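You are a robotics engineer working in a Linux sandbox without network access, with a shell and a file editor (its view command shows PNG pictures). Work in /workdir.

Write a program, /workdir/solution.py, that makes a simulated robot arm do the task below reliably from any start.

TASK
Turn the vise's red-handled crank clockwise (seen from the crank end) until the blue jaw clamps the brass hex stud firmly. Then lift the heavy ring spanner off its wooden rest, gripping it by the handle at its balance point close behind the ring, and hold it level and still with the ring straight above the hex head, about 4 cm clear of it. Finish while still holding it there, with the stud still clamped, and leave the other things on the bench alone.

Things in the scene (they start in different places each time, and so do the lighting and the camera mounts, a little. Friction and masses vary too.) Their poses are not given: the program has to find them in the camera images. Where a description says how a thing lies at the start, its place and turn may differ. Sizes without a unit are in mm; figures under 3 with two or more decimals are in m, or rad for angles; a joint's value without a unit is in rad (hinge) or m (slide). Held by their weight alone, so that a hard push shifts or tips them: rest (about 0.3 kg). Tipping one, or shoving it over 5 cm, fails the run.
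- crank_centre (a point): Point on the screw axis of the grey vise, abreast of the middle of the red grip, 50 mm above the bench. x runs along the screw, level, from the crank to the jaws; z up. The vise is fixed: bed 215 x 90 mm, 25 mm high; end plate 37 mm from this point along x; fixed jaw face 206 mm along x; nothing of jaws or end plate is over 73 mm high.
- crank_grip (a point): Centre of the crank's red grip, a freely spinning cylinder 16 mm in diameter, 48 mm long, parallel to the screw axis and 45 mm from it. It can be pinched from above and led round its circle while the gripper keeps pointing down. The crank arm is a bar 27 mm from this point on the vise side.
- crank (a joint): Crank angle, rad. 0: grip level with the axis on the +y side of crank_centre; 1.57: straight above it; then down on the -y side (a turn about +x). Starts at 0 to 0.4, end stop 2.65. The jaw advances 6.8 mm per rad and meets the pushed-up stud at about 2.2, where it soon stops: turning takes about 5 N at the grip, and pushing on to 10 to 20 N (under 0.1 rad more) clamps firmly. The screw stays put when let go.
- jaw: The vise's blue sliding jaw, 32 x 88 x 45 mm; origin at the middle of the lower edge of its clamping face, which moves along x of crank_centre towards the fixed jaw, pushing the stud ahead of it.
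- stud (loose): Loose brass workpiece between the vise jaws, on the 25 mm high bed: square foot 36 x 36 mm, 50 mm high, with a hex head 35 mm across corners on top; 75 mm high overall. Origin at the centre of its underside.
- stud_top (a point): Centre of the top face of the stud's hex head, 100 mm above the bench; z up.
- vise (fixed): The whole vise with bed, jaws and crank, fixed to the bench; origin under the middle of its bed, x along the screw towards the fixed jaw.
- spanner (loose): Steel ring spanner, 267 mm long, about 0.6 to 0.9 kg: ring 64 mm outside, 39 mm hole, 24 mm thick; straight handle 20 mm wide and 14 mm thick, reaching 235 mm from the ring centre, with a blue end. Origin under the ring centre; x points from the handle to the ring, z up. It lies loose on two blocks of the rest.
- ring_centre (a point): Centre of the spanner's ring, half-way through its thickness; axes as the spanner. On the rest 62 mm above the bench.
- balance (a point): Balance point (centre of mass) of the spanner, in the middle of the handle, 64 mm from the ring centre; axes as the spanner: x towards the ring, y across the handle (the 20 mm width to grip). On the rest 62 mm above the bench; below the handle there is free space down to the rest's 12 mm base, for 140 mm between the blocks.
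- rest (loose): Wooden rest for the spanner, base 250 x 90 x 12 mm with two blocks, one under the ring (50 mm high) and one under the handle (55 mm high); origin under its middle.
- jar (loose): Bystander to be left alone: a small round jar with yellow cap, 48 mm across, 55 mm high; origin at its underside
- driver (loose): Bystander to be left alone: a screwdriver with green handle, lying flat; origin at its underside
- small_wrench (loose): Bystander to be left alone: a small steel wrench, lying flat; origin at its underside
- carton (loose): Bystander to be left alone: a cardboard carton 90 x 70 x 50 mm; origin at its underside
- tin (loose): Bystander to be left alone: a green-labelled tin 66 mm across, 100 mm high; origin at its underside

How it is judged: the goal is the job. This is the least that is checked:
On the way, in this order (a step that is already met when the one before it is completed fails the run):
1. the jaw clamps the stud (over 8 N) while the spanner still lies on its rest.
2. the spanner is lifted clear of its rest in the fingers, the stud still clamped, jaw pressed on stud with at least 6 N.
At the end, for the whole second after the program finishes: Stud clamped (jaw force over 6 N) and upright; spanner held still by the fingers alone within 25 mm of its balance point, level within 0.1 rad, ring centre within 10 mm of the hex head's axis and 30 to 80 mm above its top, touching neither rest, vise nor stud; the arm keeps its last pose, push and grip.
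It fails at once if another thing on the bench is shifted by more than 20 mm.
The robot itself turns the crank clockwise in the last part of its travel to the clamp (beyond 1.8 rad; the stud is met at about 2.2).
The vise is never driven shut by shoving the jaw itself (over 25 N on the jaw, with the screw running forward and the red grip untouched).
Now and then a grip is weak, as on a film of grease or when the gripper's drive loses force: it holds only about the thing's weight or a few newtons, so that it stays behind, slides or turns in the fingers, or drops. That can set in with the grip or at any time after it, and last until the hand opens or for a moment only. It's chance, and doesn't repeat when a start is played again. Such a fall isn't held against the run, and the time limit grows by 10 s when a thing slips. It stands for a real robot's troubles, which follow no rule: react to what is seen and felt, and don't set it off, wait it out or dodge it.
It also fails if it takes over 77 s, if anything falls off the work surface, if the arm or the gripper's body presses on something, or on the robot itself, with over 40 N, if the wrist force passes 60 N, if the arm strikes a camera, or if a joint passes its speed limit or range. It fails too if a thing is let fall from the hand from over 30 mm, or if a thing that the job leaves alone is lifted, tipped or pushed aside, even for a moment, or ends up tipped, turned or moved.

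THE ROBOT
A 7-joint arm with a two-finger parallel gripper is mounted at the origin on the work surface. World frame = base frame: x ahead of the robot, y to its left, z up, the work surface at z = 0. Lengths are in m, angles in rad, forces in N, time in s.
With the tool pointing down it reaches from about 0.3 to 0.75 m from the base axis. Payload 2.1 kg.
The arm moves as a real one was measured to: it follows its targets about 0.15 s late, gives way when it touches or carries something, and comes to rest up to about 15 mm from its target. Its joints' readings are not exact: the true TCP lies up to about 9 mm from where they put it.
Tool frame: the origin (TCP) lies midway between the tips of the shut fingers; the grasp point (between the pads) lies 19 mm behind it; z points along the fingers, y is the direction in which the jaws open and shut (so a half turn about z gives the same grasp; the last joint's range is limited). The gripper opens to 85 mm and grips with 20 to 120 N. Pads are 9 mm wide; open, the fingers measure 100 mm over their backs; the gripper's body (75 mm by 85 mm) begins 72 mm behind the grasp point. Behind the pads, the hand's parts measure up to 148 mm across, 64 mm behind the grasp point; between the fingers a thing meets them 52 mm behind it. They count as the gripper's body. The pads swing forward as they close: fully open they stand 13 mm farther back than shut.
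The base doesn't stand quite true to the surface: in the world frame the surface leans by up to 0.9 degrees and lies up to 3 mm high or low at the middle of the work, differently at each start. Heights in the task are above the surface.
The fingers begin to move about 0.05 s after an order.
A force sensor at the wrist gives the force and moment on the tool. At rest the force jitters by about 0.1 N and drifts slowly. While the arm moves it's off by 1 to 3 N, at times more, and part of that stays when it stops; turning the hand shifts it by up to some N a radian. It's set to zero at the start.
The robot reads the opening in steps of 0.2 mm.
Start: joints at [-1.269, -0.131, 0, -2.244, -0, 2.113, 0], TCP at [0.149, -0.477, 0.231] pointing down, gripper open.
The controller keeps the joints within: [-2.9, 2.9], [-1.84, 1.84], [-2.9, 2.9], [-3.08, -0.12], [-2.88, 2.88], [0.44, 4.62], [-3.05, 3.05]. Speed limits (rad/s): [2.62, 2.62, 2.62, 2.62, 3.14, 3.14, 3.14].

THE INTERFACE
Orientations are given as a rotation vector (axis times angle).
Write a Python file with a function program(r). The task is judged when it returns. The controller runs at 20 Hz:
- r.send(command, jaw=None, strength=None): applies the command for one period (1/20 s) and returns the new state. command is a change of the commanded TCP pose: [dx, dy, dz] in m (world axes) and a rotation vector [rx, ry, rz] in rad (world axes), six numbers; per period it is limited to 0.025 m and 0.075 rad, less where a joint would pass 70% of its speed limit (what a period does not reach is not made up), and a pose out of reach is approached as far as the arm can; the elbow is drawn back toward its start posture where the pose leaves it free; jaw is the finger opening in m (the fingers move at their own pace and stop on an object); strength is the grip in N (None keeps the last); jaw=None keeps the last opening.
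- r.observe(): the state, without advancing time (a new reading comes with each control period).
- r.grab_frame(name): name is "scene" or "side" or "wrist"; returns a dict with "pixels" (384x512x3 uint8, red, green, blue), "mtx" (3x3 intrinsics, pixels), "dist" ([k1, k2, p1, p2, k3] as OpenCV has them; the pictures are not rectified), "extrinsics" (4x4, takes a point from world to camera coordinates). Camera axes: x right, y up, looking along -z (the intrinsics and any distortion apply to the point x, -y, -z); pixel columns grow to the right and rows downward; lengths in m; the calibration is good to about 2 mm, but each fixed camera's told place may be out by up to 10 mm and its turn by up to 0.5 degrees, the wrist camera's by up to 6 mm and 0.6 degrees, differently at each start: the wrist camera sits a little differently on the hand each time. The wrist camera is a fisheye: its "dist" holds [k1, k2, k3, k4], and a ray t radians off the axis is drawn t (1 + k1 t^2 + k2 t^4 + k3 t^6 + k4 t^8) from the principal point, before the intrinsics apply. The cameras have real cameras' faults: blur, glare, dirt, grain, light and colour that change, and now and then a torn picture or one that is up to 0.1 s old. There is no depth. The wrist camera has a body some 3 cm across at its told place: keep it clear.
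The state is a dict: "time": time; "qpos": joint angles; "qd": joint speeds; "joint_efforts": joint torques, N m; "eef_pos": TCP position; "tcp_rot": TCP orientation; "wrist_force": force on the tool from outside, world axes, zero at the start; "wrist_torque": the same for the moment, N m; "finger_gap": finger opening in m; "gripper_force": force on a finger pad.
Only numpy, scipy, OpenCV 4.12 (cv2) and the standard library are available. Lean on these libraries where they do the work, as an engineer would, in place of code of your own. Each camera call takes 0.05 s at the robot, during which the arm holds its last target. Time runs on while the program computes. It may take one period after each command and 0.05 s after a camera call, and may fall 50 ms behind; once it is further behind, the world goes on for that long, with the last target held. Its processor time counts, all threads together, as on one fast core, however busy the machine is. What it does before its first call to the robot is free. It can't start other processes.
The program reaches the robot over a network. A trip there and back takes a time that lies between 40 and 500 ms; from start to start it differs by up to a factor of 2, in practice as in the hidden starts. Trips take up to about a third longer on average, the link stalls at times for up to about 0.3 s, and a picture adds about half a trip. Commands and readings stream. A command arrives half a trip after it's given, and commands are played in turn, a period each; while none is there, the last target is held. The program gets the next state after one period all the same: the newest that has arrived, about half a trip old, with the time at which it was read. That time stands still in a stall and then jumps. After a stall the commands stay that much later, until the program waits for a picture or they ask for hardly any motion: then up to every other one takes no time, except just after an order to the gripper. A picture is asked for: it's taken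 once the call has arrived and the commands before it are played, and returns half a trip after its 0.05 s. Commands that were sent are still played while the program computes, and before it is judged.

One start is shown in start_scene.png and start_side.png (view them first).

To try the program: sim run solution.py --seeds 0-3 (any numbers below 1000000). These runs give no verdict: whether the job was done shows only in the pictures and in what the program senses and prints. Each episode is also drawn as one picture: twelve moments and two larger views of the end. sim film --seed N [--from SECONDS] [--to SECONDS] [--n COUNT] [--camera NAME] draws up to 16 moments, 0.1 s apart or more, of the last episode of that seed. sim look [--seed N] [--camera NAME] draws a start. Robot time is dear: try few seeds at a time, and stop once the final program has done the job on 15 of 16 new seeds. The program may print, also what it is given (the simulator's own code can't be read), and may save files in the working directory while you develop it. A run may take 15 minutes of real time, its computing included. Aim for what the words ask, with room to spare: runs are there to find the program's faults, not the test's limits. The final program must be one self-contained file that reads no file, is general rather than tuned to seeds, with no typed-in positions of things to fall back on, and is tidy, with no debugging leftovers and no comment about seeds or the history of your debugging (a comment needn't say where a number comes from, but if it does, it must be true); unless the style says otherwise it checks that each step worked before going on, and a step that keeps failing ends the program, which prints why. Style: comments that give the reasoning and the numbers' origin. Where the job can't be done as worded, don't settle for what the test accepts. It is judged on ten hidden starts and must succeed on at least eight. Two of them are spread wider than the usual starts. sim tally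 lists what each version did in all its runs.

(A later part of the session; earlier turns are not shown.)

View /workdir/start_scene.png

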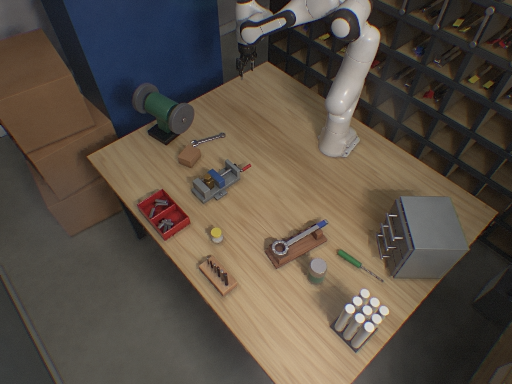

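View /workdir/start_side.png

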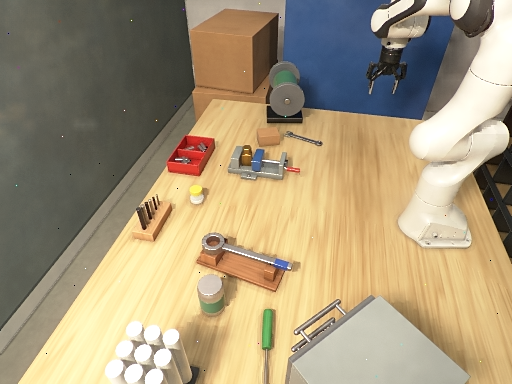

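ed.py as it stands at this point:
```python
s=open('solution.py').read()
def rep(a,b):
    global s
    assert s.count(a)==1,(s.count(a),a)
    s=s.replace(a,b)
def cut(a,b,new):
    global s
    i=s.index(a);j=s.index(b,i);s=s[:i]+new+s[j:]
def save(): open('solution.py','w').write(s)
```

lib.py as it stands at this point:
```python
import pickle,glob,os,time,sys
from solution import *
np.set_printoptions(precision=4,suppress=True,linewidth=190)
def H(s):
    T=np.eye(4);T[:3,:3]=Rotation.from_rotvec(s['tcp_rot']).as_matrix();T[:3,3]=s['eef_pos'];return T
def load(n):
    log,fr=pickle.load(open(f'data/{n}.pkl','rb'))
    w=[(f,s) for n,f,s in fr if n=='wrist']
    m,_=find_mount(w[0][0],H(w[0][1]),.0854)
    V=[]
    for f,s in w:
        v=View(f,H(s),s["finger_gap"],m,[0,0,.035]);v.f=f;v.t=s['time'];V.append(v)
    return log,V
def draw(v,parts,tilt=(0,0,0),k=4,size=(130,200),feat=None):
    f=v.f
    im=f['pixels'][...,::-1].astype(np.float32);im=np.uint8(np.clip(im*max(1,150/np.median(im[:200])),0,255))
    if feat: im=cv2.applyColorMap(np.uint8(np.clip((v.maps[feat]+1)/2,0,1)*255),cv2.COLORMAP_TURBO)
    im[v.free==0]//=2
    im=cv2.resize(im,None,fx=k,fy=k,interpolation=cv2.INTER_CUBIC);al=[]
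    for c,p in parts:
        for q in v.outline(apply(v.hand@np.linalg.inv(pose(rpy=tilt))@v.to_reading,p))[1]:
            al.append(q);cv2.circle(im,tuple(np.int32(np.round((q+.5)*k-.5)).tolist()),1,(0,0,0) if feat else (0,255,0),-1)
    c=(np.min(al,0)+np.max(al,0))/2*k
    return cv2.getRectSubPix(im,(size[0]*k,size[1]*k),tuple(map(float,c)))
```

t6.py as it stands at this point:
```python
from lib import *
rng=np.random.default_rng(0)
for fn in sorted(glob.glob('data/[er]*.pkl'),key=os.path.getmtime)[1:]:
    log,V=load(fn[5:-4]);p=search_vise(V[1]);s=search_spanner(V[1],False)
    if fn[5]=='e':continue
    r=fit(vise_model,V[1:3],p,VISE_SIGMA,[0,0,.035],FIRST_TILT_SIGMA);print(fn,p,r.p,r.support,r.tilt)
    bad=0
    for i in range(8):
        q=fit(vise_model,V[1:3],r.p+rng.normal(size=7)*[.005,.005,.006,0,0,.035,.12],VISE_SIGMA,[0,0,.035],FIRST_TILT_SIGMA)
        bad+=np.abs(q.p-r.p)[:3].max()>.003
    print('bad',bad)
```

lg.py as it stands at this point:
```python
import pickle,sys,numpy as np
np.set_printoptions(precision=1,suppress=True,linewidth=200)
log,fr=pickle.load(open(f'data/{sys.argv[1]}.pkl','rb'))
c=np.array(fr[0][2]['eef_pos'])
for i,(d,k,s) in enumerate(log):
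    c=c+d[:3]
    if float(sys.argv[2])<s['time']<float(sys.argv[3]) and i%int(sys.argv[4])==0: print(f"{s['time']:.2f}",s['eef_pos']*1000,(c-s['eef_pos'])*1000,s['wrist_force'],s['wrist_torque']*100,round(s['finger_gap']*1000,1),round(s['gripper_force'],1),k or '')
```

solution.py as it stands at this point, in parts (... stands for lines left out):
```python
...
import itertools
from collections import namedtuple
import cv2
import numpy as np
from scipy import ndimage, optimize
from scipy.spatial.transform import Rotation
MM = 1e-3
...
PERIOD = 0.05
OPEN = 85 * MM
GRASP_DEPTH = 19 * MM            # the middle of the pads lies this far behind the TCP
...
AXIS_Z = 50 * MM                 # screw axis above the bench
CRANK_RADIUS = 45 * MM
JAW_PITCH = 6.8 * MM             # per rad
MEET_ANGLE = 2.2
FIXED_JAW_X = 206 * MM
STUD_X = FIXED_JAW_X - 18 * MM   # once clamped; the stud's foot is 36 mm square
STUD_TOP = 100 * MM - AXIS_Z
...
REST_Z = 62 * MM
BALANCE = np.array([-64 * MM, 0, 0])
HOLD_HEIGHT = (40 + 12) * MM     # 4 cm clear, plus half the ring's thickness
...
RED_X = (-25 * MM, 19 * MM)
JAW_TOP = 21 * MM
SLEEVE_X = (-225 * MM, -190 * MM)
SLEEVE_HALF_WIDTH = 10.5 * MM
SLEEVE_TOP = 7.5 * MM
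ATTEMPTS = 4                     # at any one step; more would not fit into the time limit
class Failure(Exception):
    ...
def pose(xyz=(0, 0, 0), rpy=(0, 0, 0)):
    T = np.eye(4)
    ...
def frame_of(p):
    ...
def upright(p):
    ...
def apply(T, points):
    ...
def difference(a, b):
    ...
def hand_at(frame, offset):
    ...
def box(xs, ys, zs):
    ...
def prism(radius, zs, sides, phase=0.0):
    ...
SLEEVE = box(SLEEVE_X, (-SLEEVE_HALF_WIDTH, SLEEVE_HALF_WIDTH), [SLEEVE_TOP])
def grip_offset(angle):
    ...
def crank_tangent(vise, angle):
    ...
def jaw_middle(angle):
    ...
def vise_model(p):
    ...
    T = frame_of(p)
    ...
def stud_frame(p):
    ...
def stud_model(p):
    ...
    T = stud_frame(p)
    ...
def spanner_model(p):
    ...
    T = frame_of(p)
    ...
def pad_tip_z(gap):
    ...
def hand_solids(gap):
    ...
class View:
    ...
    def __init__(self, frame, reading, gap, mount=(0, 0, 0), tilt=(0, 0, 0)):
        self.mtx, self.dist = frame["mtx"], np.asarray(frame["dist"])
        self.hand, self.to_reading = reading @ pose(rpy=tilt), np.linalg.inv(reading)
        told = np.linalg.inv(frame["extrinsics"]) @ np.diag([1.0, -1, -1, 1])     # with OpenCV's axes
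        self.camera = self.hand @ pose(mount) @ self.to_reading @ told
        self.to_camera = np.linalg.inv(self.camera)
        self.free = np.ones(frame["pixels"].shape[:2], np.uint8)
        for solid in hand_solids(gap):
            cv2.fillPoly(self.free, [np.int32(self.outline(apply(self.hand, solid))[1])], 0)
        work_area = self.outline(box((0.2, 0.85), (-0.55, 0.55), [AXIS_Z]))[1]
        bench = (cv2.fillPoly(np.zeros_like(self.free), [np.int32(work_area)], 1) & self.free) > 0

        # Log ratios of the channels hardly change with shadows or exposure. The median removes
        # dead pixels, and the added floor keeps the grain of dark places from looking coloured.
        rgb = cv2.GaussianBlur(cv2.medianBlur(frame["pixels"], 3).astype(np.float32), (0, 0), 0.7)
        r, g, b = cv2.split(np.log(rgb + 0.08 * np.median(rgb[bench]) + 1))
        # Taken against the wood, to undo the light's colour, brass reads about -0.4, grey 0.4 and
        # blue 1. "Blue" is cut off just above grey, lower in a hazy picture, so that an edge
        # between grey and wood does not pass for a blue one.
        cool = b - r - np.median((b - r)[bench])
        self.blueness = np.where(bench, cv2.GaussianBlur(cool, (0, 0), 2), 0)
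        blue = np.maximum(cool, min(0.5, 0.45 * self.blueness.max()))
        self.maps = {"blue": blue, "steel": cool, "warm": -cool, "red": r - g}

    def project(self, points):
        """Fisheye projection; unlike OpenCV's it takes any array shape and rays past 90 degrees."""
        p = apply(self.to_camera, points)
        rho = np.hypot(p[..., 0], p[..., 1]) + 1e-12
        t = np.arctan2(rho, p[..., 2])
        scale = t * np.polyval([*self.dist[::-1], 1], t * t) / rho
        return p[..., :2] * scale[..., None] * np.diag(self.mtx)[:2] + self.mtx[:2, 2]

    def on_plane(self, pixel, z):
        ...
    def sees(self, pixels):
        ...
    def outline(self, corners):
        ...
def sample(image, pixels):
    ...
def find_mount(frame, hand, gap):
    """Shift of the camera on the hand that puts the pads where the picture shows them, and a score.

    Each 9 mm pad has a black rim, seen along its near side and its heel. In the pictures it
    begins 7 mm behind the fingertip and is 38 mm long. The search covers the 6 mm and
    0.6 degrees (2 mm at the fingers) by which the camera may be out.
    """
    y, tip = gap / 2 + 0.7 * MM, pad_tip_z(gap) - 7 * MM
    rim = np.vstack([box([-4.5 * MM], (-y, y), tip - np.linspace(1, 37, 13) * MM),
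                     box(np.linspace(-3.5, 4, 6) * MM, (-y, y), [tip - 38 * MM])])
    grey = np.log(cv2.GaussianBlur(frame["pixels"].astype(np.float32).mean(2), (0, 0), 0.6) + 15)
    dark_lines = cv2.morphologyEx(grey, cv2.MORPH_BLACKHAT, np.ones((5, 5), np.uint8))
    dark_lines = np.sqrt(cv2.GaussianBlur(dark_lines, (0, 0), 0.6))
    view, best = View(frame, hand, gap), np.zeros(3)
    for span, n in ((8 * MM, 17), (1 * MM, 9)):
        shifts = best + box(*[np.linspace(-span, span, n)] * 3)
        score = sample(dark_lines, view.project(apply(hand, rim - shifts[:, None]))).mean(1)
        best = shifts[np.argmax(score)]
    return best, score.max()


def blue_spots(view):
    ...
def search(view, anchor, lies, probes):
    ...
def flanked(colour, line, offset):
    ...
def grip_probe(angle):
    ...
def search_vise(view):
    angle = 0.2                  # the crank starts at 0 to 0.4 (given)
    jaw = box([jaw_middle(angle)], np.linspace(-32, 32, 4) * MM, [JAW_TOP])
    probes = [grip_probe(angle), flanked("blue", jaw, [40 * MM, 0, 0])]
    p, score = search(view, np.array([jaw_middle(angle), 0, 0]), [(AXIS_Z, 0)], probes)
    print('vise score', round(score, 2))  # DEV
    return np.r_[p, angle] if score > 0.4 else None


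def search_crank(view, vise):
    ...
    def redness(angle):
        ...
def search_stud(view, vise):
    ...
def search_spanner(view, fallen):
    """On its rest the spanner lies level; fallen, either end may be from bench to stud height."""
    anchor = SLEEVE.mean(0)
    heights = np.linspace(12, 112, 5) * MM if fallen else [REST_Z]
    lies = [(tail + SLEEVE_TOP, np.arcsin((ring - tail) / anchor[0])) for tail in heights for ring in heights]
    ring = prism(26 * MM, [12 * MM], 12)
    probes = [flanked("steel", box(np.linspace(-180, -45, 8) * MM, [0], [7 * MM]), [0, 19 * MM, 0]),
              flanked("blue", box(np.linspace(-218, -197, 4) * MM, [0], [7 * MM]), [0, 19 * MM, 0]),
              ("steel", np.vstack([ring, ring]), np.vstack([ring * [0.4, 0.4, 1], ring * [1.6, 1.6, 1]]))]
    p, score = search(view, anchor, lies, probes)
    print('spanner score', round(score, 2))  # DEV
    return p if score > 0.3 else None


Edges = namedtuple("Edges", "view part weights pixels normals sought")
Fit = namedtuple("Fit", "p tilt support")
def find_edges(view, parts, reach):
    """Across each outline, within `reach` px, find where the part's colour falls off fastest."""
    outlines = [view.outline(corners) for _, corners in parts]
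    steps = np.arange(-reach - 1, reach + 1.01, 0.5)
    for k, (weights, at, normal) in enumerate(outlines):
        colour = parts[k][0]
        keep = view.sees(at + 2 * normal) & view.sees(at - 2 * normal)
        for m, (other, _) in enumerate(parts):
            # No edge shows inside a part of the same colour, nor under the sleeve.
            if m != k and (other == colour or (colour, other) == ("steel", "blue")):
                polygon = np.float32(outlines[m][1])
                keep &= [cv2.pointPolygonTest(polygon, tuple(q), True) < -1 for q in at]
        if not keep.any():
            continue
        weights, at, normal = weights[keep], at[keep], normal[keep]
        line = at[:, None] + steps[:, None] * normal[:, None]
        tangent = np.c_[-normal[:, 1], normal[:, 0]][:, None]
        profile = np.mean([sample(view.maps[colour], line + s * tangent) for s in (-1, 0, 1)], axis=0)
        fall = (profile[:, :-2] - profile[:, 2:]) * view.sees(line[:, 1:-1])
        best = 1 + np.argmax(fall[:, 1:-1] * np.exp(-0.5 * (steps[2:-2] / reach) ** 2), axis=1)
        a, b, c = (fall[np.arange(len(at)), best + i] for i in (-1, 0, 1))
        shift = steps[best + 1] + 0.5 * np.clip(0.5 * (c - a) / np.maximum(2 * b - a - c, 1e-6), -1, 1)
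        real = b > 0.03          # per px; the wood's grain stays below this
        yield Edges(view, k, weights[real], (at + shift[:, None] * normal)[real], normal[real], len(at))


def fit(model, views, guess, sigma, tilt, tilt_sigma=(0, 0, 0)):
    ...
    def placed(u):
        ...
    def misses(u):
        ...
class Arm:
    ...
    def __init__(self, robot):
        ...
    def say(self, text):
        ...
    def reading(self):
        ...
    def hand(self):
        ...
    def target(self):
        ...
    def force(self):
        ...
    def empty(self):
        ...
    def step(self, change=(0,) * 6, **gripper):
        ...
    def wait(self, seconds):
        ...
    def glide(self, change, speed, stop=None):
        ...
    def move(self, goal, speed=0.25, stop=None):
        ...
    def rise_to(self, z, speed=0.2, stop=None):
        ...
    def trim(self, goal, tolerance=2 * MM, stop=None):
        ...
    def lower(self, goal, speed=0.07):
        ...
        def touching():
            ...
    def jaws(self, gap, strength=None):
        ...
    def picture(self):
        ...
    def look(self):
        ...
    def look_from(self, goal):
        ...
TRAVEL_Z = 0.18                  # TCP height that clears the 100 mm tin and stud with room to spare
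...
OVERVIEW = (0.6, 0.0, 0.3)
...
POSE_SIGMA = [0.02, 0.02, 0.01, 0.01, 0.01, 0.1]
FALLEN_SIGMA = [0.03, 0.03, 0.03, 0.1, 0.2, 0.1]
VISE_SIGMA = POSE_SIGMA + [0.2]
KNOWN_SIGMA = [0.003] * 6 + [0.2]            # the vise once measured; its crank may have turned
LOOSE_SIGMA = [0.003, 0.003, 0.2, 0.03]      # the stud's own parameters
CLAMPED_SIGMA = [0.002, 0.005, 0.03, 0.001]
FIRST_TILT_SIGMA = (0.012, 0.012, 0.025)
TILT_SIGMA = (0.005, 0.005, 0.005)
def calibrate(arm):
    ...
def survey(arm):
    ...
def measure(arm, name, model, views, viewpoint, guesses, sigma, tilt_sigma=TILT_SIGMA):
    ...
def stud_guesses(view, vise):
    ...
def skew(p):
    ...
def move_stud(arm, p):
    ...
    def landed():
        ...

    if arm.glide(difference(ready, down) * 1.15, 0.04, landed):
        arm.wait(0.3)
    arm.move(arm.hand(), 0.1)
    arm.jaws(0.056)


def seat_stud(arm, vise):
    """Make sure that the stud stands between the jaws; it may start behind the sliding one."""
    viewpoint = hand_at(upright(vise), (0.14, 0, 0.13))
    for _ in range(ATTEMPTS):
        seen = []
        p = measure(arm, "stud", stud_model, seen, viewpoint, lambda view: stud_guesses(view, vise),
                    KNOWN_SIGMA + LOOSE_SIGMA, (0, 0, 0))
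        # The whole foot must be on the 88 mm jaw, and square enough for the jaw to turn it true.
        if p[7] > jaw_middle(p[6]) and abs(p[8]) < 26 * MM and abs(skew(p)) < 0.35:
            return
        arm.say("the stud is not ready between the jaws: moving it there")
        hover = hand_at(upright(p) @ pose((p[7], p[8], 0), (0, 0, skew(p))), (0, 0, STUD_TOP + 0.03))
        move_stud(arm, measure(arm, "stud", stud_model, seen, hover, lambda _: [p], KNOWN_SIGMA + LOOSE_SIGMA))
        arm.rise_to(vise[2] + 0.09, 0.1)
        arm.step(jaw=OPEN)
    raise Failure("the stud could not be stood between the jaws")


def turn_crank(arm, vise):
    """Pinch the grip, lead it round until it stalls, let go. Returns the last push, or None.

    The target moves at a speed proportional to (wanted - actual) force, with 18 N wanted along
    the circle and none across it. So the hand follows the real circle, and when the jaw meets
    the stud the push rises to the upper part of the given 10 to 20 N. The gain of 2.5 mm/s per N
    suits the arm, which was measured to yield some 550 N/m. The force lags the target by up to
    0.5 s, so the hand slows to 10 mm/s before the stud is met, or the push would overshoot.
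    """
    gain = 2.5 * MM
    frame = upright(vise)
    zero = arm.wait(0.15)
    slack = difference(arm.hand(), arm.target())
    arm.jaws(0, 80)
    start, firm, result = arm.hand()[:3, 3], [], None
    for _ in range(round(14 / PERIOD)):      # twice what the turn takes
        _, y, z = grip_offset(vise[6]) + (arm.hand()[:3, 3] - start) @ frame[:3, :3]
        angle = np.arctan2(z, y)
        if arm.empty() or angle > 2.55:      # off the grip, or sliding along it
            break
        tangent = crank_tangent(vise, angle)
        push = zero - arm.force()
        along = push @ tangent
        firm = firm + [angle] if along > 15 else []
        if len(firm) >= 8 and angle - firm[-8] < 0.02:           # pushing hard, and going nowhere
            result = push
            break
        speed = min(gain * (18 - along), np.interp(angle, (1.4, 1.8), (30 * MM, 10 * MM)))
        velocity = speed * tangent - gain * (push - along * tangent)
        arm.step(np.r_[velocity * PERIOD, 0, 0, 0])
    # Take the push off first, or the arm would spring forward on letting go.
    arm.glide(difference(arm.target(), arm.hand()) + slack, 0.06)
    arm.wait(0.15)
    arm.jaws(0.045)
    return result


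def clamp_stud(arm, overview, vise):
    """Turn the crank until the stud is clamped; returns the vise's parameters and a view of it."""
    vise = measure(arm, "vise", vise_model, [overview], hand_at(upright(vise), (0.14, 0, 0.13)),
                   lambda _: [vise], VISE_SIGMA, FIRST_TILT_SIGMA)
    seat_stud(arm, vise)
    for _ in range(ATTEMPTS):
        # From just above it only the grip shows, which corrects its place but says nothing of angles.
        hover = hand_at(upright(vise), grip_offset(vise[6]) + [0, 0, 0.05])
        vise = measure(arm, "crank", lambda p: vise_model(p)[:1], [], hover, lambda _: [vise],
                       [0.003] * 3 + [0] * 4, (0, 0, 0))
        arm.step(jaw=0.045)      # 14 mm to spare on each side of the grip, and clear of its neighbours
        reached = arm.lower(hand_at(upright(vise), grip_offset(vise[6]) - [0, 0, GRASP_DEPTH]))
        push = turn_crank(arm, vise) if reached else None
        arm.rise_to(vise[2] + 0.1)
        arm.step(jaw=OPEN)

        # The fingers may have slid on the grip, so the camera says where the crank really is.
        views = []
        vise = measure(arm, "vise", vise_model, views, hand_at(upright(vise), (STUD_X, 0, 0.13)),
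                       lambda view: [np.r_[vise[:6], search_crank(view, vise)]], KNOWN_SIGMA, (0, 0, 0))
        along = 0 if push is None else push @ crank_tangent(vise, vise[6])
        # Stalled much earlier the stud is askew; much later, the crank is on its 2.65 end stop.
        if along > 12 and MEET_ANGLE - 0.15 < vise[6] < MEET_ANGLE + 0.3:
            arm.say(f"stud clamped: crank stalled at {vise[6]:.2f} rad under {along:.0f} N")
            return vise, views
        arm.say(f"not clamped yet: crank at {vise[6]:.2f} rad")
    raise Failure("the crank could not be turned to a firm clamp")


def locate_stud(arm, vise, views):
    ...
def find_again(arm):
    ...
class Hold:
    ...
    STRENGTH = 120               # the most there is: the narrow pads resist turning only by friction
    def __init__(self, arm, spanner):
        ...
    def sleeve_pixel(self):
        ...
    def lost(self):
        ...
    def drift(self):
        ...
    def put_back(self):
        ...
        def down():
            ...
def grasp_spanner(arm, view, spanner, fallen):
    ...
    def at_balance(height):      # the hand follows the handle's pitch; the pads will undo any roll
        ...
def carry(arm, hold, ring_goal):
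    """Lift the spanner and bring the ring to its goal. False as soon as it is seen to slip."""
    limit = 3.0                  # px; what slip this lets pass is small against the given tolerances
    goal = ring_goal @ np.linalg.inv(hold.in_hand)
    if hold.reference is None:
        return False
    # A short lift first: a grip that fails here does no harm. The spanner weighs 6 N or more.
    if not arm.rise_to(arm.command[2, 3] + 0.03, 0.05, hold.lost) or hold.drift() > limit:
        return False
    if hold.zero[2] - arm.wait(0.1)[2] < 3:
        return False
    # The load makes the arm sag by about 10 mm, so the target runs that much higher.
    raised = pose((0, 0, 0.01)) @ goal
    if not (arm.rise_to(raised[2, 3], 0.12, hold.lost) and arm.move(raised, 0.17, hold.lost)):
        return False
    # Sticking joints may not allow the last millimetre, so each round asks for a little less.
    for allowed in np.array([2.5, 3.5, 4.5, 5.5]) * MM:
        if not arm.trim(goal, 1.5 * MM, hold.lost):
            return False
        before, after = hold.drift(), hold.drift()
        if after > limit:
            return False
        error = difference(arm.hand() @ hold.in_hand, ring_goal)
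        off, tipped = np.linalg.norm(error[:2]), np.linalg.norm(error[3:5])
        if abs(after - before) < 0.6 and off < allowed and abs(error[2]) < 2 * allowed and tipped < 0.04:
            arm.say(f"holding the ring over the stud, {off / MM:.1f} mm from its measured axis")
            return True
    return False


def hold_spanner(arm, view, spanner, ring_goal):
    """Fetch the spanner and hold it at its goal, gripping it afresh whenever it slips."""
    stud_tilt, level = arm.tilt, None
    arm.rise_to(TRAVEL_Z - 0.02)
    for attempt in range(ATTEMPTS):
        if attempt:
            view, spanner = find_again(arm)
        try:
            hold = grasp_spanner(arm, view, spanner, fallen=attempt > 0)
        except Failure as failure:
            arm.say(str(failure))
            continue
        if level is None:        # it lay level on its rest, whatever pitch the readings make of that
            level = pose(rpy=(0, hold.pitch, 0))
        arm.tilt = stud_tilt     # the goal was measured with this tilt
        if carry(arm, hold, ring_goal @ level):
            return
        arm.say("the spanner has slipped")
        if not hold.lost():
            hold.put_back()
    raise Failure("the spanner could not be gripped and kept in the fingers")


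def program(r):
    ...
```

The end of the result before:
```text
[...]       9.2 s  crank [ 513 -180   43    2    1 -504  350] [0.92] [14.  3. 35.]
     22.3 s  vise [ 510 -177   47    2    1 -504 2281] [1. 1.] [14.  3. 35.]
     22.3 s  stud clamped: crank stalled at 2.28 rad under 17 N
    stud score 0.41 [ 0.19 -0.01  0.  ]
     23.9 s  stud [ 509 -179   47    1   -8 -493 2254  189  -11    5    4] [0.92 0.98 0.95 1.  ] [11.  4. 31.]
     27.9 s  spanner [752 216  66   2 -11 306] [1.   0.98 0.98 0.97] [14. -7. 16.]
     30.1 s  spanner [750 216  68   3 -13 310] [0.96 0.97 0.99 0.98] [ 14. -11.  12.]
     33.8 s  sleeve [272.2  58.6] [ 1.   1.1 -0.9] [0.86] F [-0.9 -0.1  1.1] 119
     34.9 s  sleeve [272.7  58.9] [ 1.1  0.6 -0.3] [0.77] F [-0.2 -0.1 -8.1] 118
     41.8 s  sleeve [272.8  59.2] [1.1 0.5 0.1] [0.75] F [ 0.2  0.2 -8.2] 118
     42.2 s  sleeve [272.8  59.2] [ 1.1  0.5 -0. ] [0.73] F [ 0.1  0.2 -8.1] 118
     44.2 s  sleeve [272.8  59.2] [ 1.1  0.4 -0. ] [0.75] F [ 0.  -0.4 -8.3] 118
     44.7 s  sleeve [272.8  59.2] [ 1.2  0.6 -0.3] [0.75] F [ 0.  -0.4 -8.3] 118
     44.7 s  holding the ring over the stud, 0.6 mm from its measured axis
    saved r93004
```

```bash
cd /workdir; python3 - <<'E'
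from ed import *
rep("pad_tip_z(gap) - 7 * MM","pad_tip_z(gap) - 5.5 * MM")
rep("begins 7 mm behind the fingertip and is 38 mm long.","begins 5.5 mm behind the fingertip and is 38 mm long.")
rep("round(14 / PERIOD)","round(16 / PERIOD)")
rep("def seat_stud(arm, vise):","def seat_stud(arm, vise, viewpoint):")
rep('''behind the sliding one."""
    viewpoint = hand_at(upright(vise), (0.14, 0, 0.13))
''','''behind the sliding one."""
''')
rep('''    vise = measure(arm, "vise", vise_model, [overview], hand_at(upright(vise), (0.14, 0, 0.13)),
                   lambda _: [vise], VISE_SIGMA, FIRST_TILT_SIGMA)
    seat_stud(arm, vise)
''','''    viewpoint = hand_at(upright(vise), (0.14, 0, 0.13))          # shows the whole vise between the fingers
    vise = measure(arm, "vise", vise_model, [overview], viewpoint, lambda _: [vise], VISE_SIGMA, FIRST_TILT_SIGMA)
    seat_stud(arm, vise, viewpoint)
''')
cut("        before, after = hold.drift()","def hold_spanner",'''        before = hold.drift()
        if before > limit:
            return False
        error = difference(arm.hand() @ hold.in_hand, ring_goal)
        off, tipped = np.linalg.norm(error[:2]), np.linalg.norm(error[3:5])
        in_place = off < allowed and abs(error[2]) < 2 * allowed and tipped < 10 * allowed
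        # A second picture tells a spanner at rest from one that is creeping; their noise is 0.2 px.
        if in_place and abs(hold.drift() - before) < 0.6:
            arm.say(f"holding the ring over the stud, {off / MM:.1f} mm from its measured axis")
            return True
    return False


''')
save()
E
cat > t11.py <<'E'
from lib import *
o=[]
for n in('r57575','r64818','r54042'):
    log,V=load(n);v=V[1];s=search_spanner(v,False);p=search_vise(v)
    o.append(np.vstack([draw(v,spanner_model(s),(0,0,.035),4,(80,140),'steel'),draw(v,vise_model(p),(0,0,.035),4,(80,100),'steel')]))
cv2.imwrite('m.png',np.hstack(o))
E
python3 t11.py
run(){ (cat solution.py; echo "PLAN=$2"; cat inj.py rec.py) > dev$1.py; sim run dev$1.py --seeds $1-$1 | grep -v "drawn\|printed\|vise score\|stud score\|^1 run"; }
run 41 "[(120,100,3,.0182)]"; run 61 "[(60,35,5,.05),(120,14,40,.03)]"
```

View /workdir/m.png

```text
spanner score 0.39
vise score 0.86
spanner score 0.48
vise score 0.85
spanner score 0.73
vise score 0.43
seed 41: ran (47.2 s, 1.5 s of it while the program computed)
  peaks (forces smoothed over 0.04 s; joint_speed as a share of its limit): {'wrist_N': 17.9, 'joint_speed': 0.45}
    spanner score 0.85
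      7.1 s  vise [489 105  44  -2  -1 383 105] [0.91 0.94] [ 9. -7. 14.]
      8.7 s  stud [489 105  45  -2  -1 382  84 187   6 -26  40] [1.   0.93 0.96 1.  ] [ 9. -7. 14.]
     11.6 s  crank [492 109  45  -2  -1 383 105] [0.9] [ 9. -7. 14.]
     25.0 s  vise [ 488  104   47   -2   -1  383 2235] [1.   0.95] [ 9. -7. 14.]
     25.0 s  stud clamped: crank stalled at 2.24 rad under 18 N
     26.4 s  stud [ 487  106   49   -7  -16  370 2263  189    6    5    4] [0.92 0.9  0.91 0.9 ] [15. -8. 21.]
     30.3 s  spanner [ 687 -219   70    0  -14  107] [0.98 0.96 1.   1.  ] [  7. -15.  32.]
     32.6 s  spanner [ 686 -219   71   -3  -20  106] [0.89 0.94 1.   0.96] [  5. -15.  35.]
     36.1 s  sleeve [276.3  53.2] [2.1 0.8 1.1] [0.76] F [ 0.6 -0.9 -0.3] 68
     37.2 s  sleeve [278.   53.9] [ 2.7 -0.4  1.4] [0.67] F [-0.2 -0.7 -6.2] 124
    INJECT 40.425
     42.6 s  sleeve [277.6  53.7] [ 3.2 -0.1 -0.5] [0.76] F [-0.3 -1.  -6.4] 119
     44.9 s  sleeve [277.6  53.7] [ 3.2  0.1 -0.5] [0.76] F [ 0.  -0.8 -6.3] 119
     45.4 s  sleeve [277.6  53.6] [ 3.2  0.  -0.5] [0.76] F [-0.3 -1.1 -6.5] 119
     45.4 s  holding the ring over the stud, 1.5 mm from its measured axis
    saved r16519
seed 61: stopped at 77.00 s: out of time (77.0 s, 3.21 s of it while the program computed)
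  peaks (forces smoothed over 0.04 s; joint_speed as a share of its limit): {'wrist_N': 17.83, 'joint_speed': 0.41}
    spanner score 0.79
      6.2 s  vise [ 501 -200   43    4    2  413  378] [0.98 0.97] [ 15. -12.  37.]
      7.8 s  stud [ 501 -200   42    4    2  413  377   90    4  -29   28] [1. 1. 1. 1.] [ 15. -12.  37.]
      7.8 s  the stud is not ready between the jaws: moving it there
      9.6 s  stud [ 503 -201   45    4    2  415  300   91    4  -50   23] [0.83 0.81 0.94 0.77] [ 9. -7. 39.]
    INJECT 13.6167
     20.5 s  stud [ 502 -200   43    4    2  413  335   91   -2  104   21] [1.   0.98 1.   1.  ] [ 9. -7. 39.]
     20.5 s  the stud is not ready between the jaws: moving it there
     22.2 s  stud [ 503 -201   46    3    2  415  198   91   -2   83   10] [0.85 0.8  0.96 0.92] [ 8. -3. 41.]
     32.5 s  stud [ 503 -200   42    3    2  414  325  184    1  -95   21] [1.   1.   0.86 1.  ] [ 8. -3. 41.]
     34.4 s  crank [ 507 -202   43    4    2  413  378] [0.92] [ 8. -3. 41.]
     47.0 s  vise [ 501 -200   44    4    2  414 2245] [1.   0.95] [ 8. -3. 41.]
     47.0 s  stud clamped: crank stalled at 2.25 rad under 17 N
     48.4 s  stud [ 502 -201   45    2   -8  419 2260  190    0 1576    4] [0.91 0.87 0.93 0.72] [ 4. -1. 35.]
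     52.1 s  spanner [708 192  61   1 -10 275] [1. 1. 1. 1.] [14. -9. 21.]
     53.8 s  spanner [707 193  63   2 -19 274] [0.93 0.99 1.   0.96] [ 19. -11.  21.]
    INJECT 56.925
     57.3 s  sleeve [273.9  61.6] [ 1.2 -0.6  0.4] [0.75] F [-1.  -0.  -0.3] 0
     58.4 s  sleeve [271.6  58.2] [-6.2  0.2 11.6] [0.78] F [-1.   0.3 -0.3] 0
     58.4 s  the spanner has slipped
    spanner score 0.8
     64.1 s  spanner [707 190  66   3 -69 257] [0.86 0.97 1.   1.  ] [ 8. -7. 34.]
     65.6 s  spanner [707 191  65   8 -40 256] [0.9  0.97 1.   0.96] [ 11. -11.  38.]
     70.4 s  sleeve [272.1  57. ] [ 1.9  1.  -1. ] [0.69] F [-1.9 -0.2  0.8] 118
     71.6 s  sleeve [272.   57.3] [ 2.1  1.  -0.9] [0.76] F [-0.8  0.1 -6.9] 117
     76.6 s  sleeve [271.8  57.6] [ 2.6  1.3 -1.7] [0.78] F [-1.3 -0.1 -7.2] 117
```

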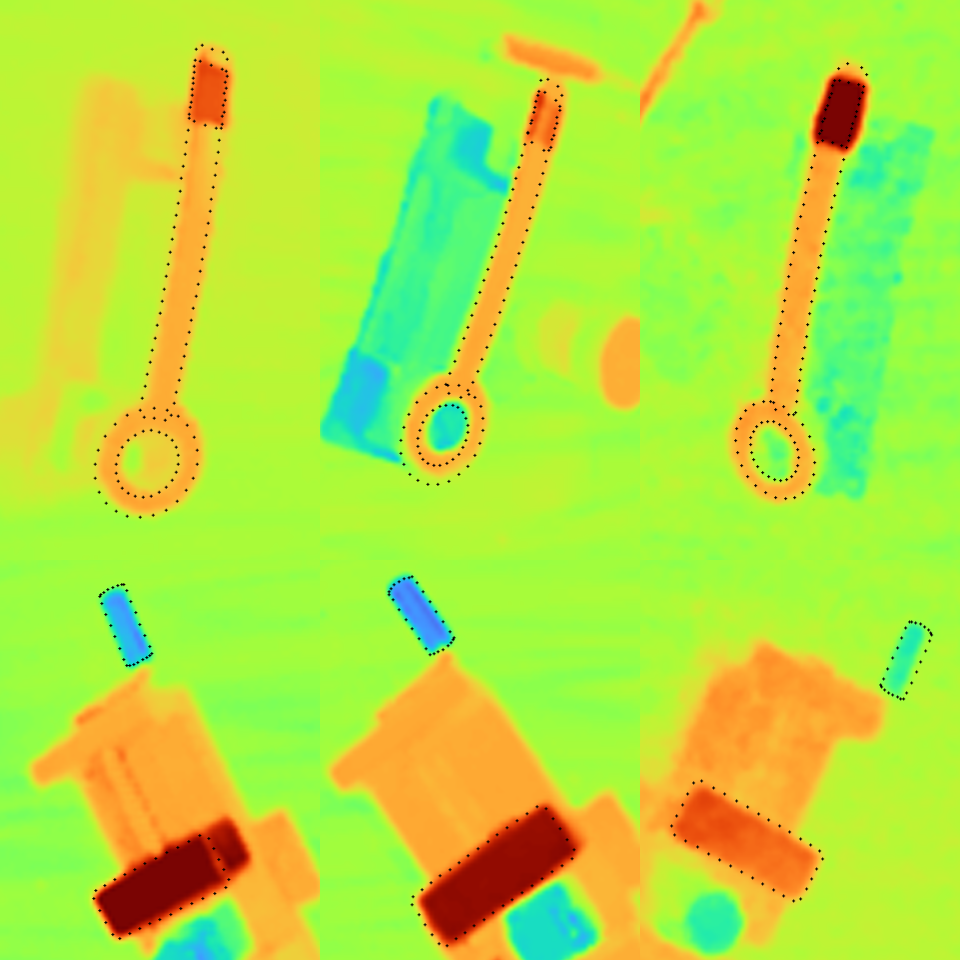

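```bash
cd /workdir; python3 - <<'E'
from ed import *
cut("        # Taken against the wood","    def project(",'''        # Taken against the wood, to undo the light's colour, brass reads about -0.4, grey 0.4, blue 1.
        cool = b - r - np.median((b - r)[bench])
        self.maps = {"blue": cool, "steel": cool, "warm": -cool, "red": r - g}
        self.blueness = np.where(bench, cv2.GaussianBlur(cool, (0, 0), 2), 0)

''')
rep("        fall = (profile[:, :-2]",'''        if colour == "blue":     # cut off at grey, lower in haze, so that grey-to-wood is no edge
            profile = np.maximum(profile, min(0.5, 0.45 * np.percentile(profile, 85)))
        fall = (profile[:, :-2]''')
rep("if score > 0.4 else None","if score > 0.3 else None      # the vise scores 0.4 in haze, else up to 0.9")
rep("return p if score > 0.3 else None\n","return p if score > 0.25 else None      # the spanner scores 0.4 in haze, else up to 0.9\n")
save()
E
python3 t6.py | awk '/score/{printf "%s ",$3} /bad/{print} /data/{sub(/.*\] \[.*\] \[0\./,"",$0)}' | tr '\n' ';'; python3 lg.py r16519 35.0 36.6 2 | cut -c1-120
run(){ (cat solution.py; echo "PLAN=$2"; cat inj.py rec.py) > dev$1.py; sim run dev$1.py --seeds $1-$1 | grep -v "drawn\|printed\|vise score\|stud score\|^1 run"; }
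run 46 "[(120,95,3,.0200)]"
```

```text
0.91 0.9 0.96 0.9 0.93 0.74 0.96 0.83 0.87 0.73 0.81 0.76 0.92 0.65 0.92 0.91 bad 0;0.86 0.77 bad 0;0.93 0.75 bad 0;0.96 0.8 bad 0;0.81 0.73 bad 0;0.84 0.59 bad 0;0.9 0.72 bad 0;0.86 0.73 bad 0;0.86 0.84 bad 0;0.91 0.85 bad 0;0.8 0.85 bad 0;0.95 0.74 bad 0;0.88 0.88 bad 1;0.91 0.67 bad 0;0.84 0.82 bad 0;0.66 0.75 bad 0;0.96 0.95 bad 0;0.92 0.54 bad 0;0.84 0.75 bad 0;0.87 0.67 bad 0;0.95 0.86 bad 0;35.10 [ 621.6 -224.5   50.5] [ 6.7 -3.6  0.3] [-0.2 -0.5 -0.4] [-2.7  9.  -1.9] 44.9 0.0 
35.20 [ 622.1 -224.5   50.9] [ 6.2 -3.6 -0.1] [ 0.1 -0.9 -0.5] [-1.3  7.9  0.5] 44.9 0.0 {'jaw': 0, 'strength': 120}
35.29 [ 622.4 -224.5   51.2] [ 5.9 -3.6 -0.3] [-0.2 -0.9 -0.4] [-0.9  9.9  2. ] 43.5 0.0 
35.40 [ 622.4 -224.6   51.2] [ 5.9 -3.6 -0.3] [-0.4 -1.  -0.4] [-3.  10.5  2.1] 27.8 0.0 
35.49 [ 622.9 -225.    51.7] [ 5.4 -3.1 -0.9] [-0.8 -0.4  1.1] [-17.5  19.   -1.1] 15.9 114.2 
35.60 [ 623.1 -225.1   51.8] [ 5.2 -3.1 -0.9] [-0.3 -0.6  0.3] [-10.   11.8  -1.7] 15.7 118.2 
35.70 [ 623.1 -225.1   51.9] [ 5.2 -3.  -1. ] [-1.  -0.3  1.3] [-7.5 28.4  7.1] 15.7 118.3 
35.80 [ 623.1 -225.1   51.8] [ 5.2 -3.  -0.9] [ 0.3 -0.8  0.1] [-14.9  -8.3   5.5] 17.3 70.9 
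35.90 [ 623.1 -225.1   51.8] [ 5.2 -3.  -0.9] [ 0.5 -0.9 -0.4] [-21.8 -11.    5.5] 17.3 68.1 
36.17 [ 623.1 -225.1   51.8] [ 5.2 -3.  -0.4] [ 0.5 -0.9 -0.2] [-20.9 -13.7   2.8] 17.3 68.0 
36.27 [ 623.1 -225.1   51.7] [ 5.2 -3.1  3.5] [ 0.5 -0.8 -0.3] [-20.6 -10.3   3.9] 17.3 68.0 
36.36 [ 623.1 -225.1   51.8] [ 5.2 -3.  10.2] [ 0.1 -0.7 -0.9] [-16.7   1.3   3. ] 17.3 68.0 
36.47 [ 623.4 -225.2   52. ] [ 4.9 -2.9 17.7] [-1.  -0.5 -2.4] [-5.6 32.3  3.6] 17.3 67.7 
36.57 [ 624.7 -225.8   53.3] [ 3.6 -2.4 23.2] [-1.  -0.3 -4.8] [-1.9 29.   0.1] 17.3 65.6 
seed 46: ran (63.36 s, 2.03 s of it while the program computed)
  peaks (forces smoothed over 0.04 s; joint_speed as a share of its limit): {'wrist_N': 17.11, 'joint_speed': 0.74}
    spanner score 0.81
      7.1 s  vise [ 529  164   42   -2    0 -206   77] [0.98 1.  ] [13.  2. 25.]
      8.7 s  stud [ 528  164   44   -3    0 -205   50  187   10   50   45] [1. 1. 1. 1.] [13.  2. 25.]
     10.7 s  crank [ 532  166   43   -2    0 -206   77] [0.9] [13.  2. 25.]
     24.2 s  vise [ 527  163   46   -2    0 -206 2240] [1.   0.95] [13.  2. 25.]
     24.2 s  stud clamped: crank stalled at 2.24 rad under 17 N
     25.9 s  stud [ 527  164   48   -1  -11 -205 2205  188    9   -4    4] [0.92 0.84 0.96 1.  ] [18.  3. 33.]
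     28.9 s  spanner [ 703 -200   67    2   -9  143] [0.98 0.98 1.   1.  ] [18. -3. 38.]
     30.7 s  spanner [ 703 -200   67    4  -17  143] [0.91 0.98 0.99 1.  ] [18. -1. 39.]
     34.5 s  sleeve [273.7  54.4] [ 2.9  2.3 -1.5] [0.87] F [-1.  -0.6  1.6] 119
     35.7 s  sleeve [273.7  54.5] [ 3.1  2.4 -1.6] [0.84] F [ 0.1 -0.6 -7.7] 118
    INJECT 38.5667
     39.0 s  the spanner has slipped
    spanner score 0.53
     43.7 s  spanner [698 307  21 -89 342 747] [0.96 0.89 0.96 0.77] [17. -2. 28.]
     46.0 s  spanner [697 306  21 -98 359 745] [0.82 0.82 0.98 0.82] [16. -7. 28.]
     51.5 s  sleeve [275.7  44.9] [2.4 1.1 1.5] [0.84] F [-0.5  0.1  0.5] 119
     52.6 s  sleeve [276.2  45.1] [2.4 0.7 2.1] [0.87] F [-0.  -0.7 -7.6] 118
     58.5 s  sleeve [276.5  45.2] [2.2 0.6 2.6] [0.82] F [-0.2 -0.8 -7.8] 118
     61.0 s  sleeve [276.4  45.2] [2.2 0.5 2.5] [0.78] F [-0.1 -0.6 -7.6] 118
     61.5 s  sleeve [276.4  45.2] [2.2 0.5 2.5] [0.76] F [-0.2 -0.6 -7.6] 118
     61.5 s  holding the ring over the stud, 1.1 mm from its measured axis
    saved r60348
```

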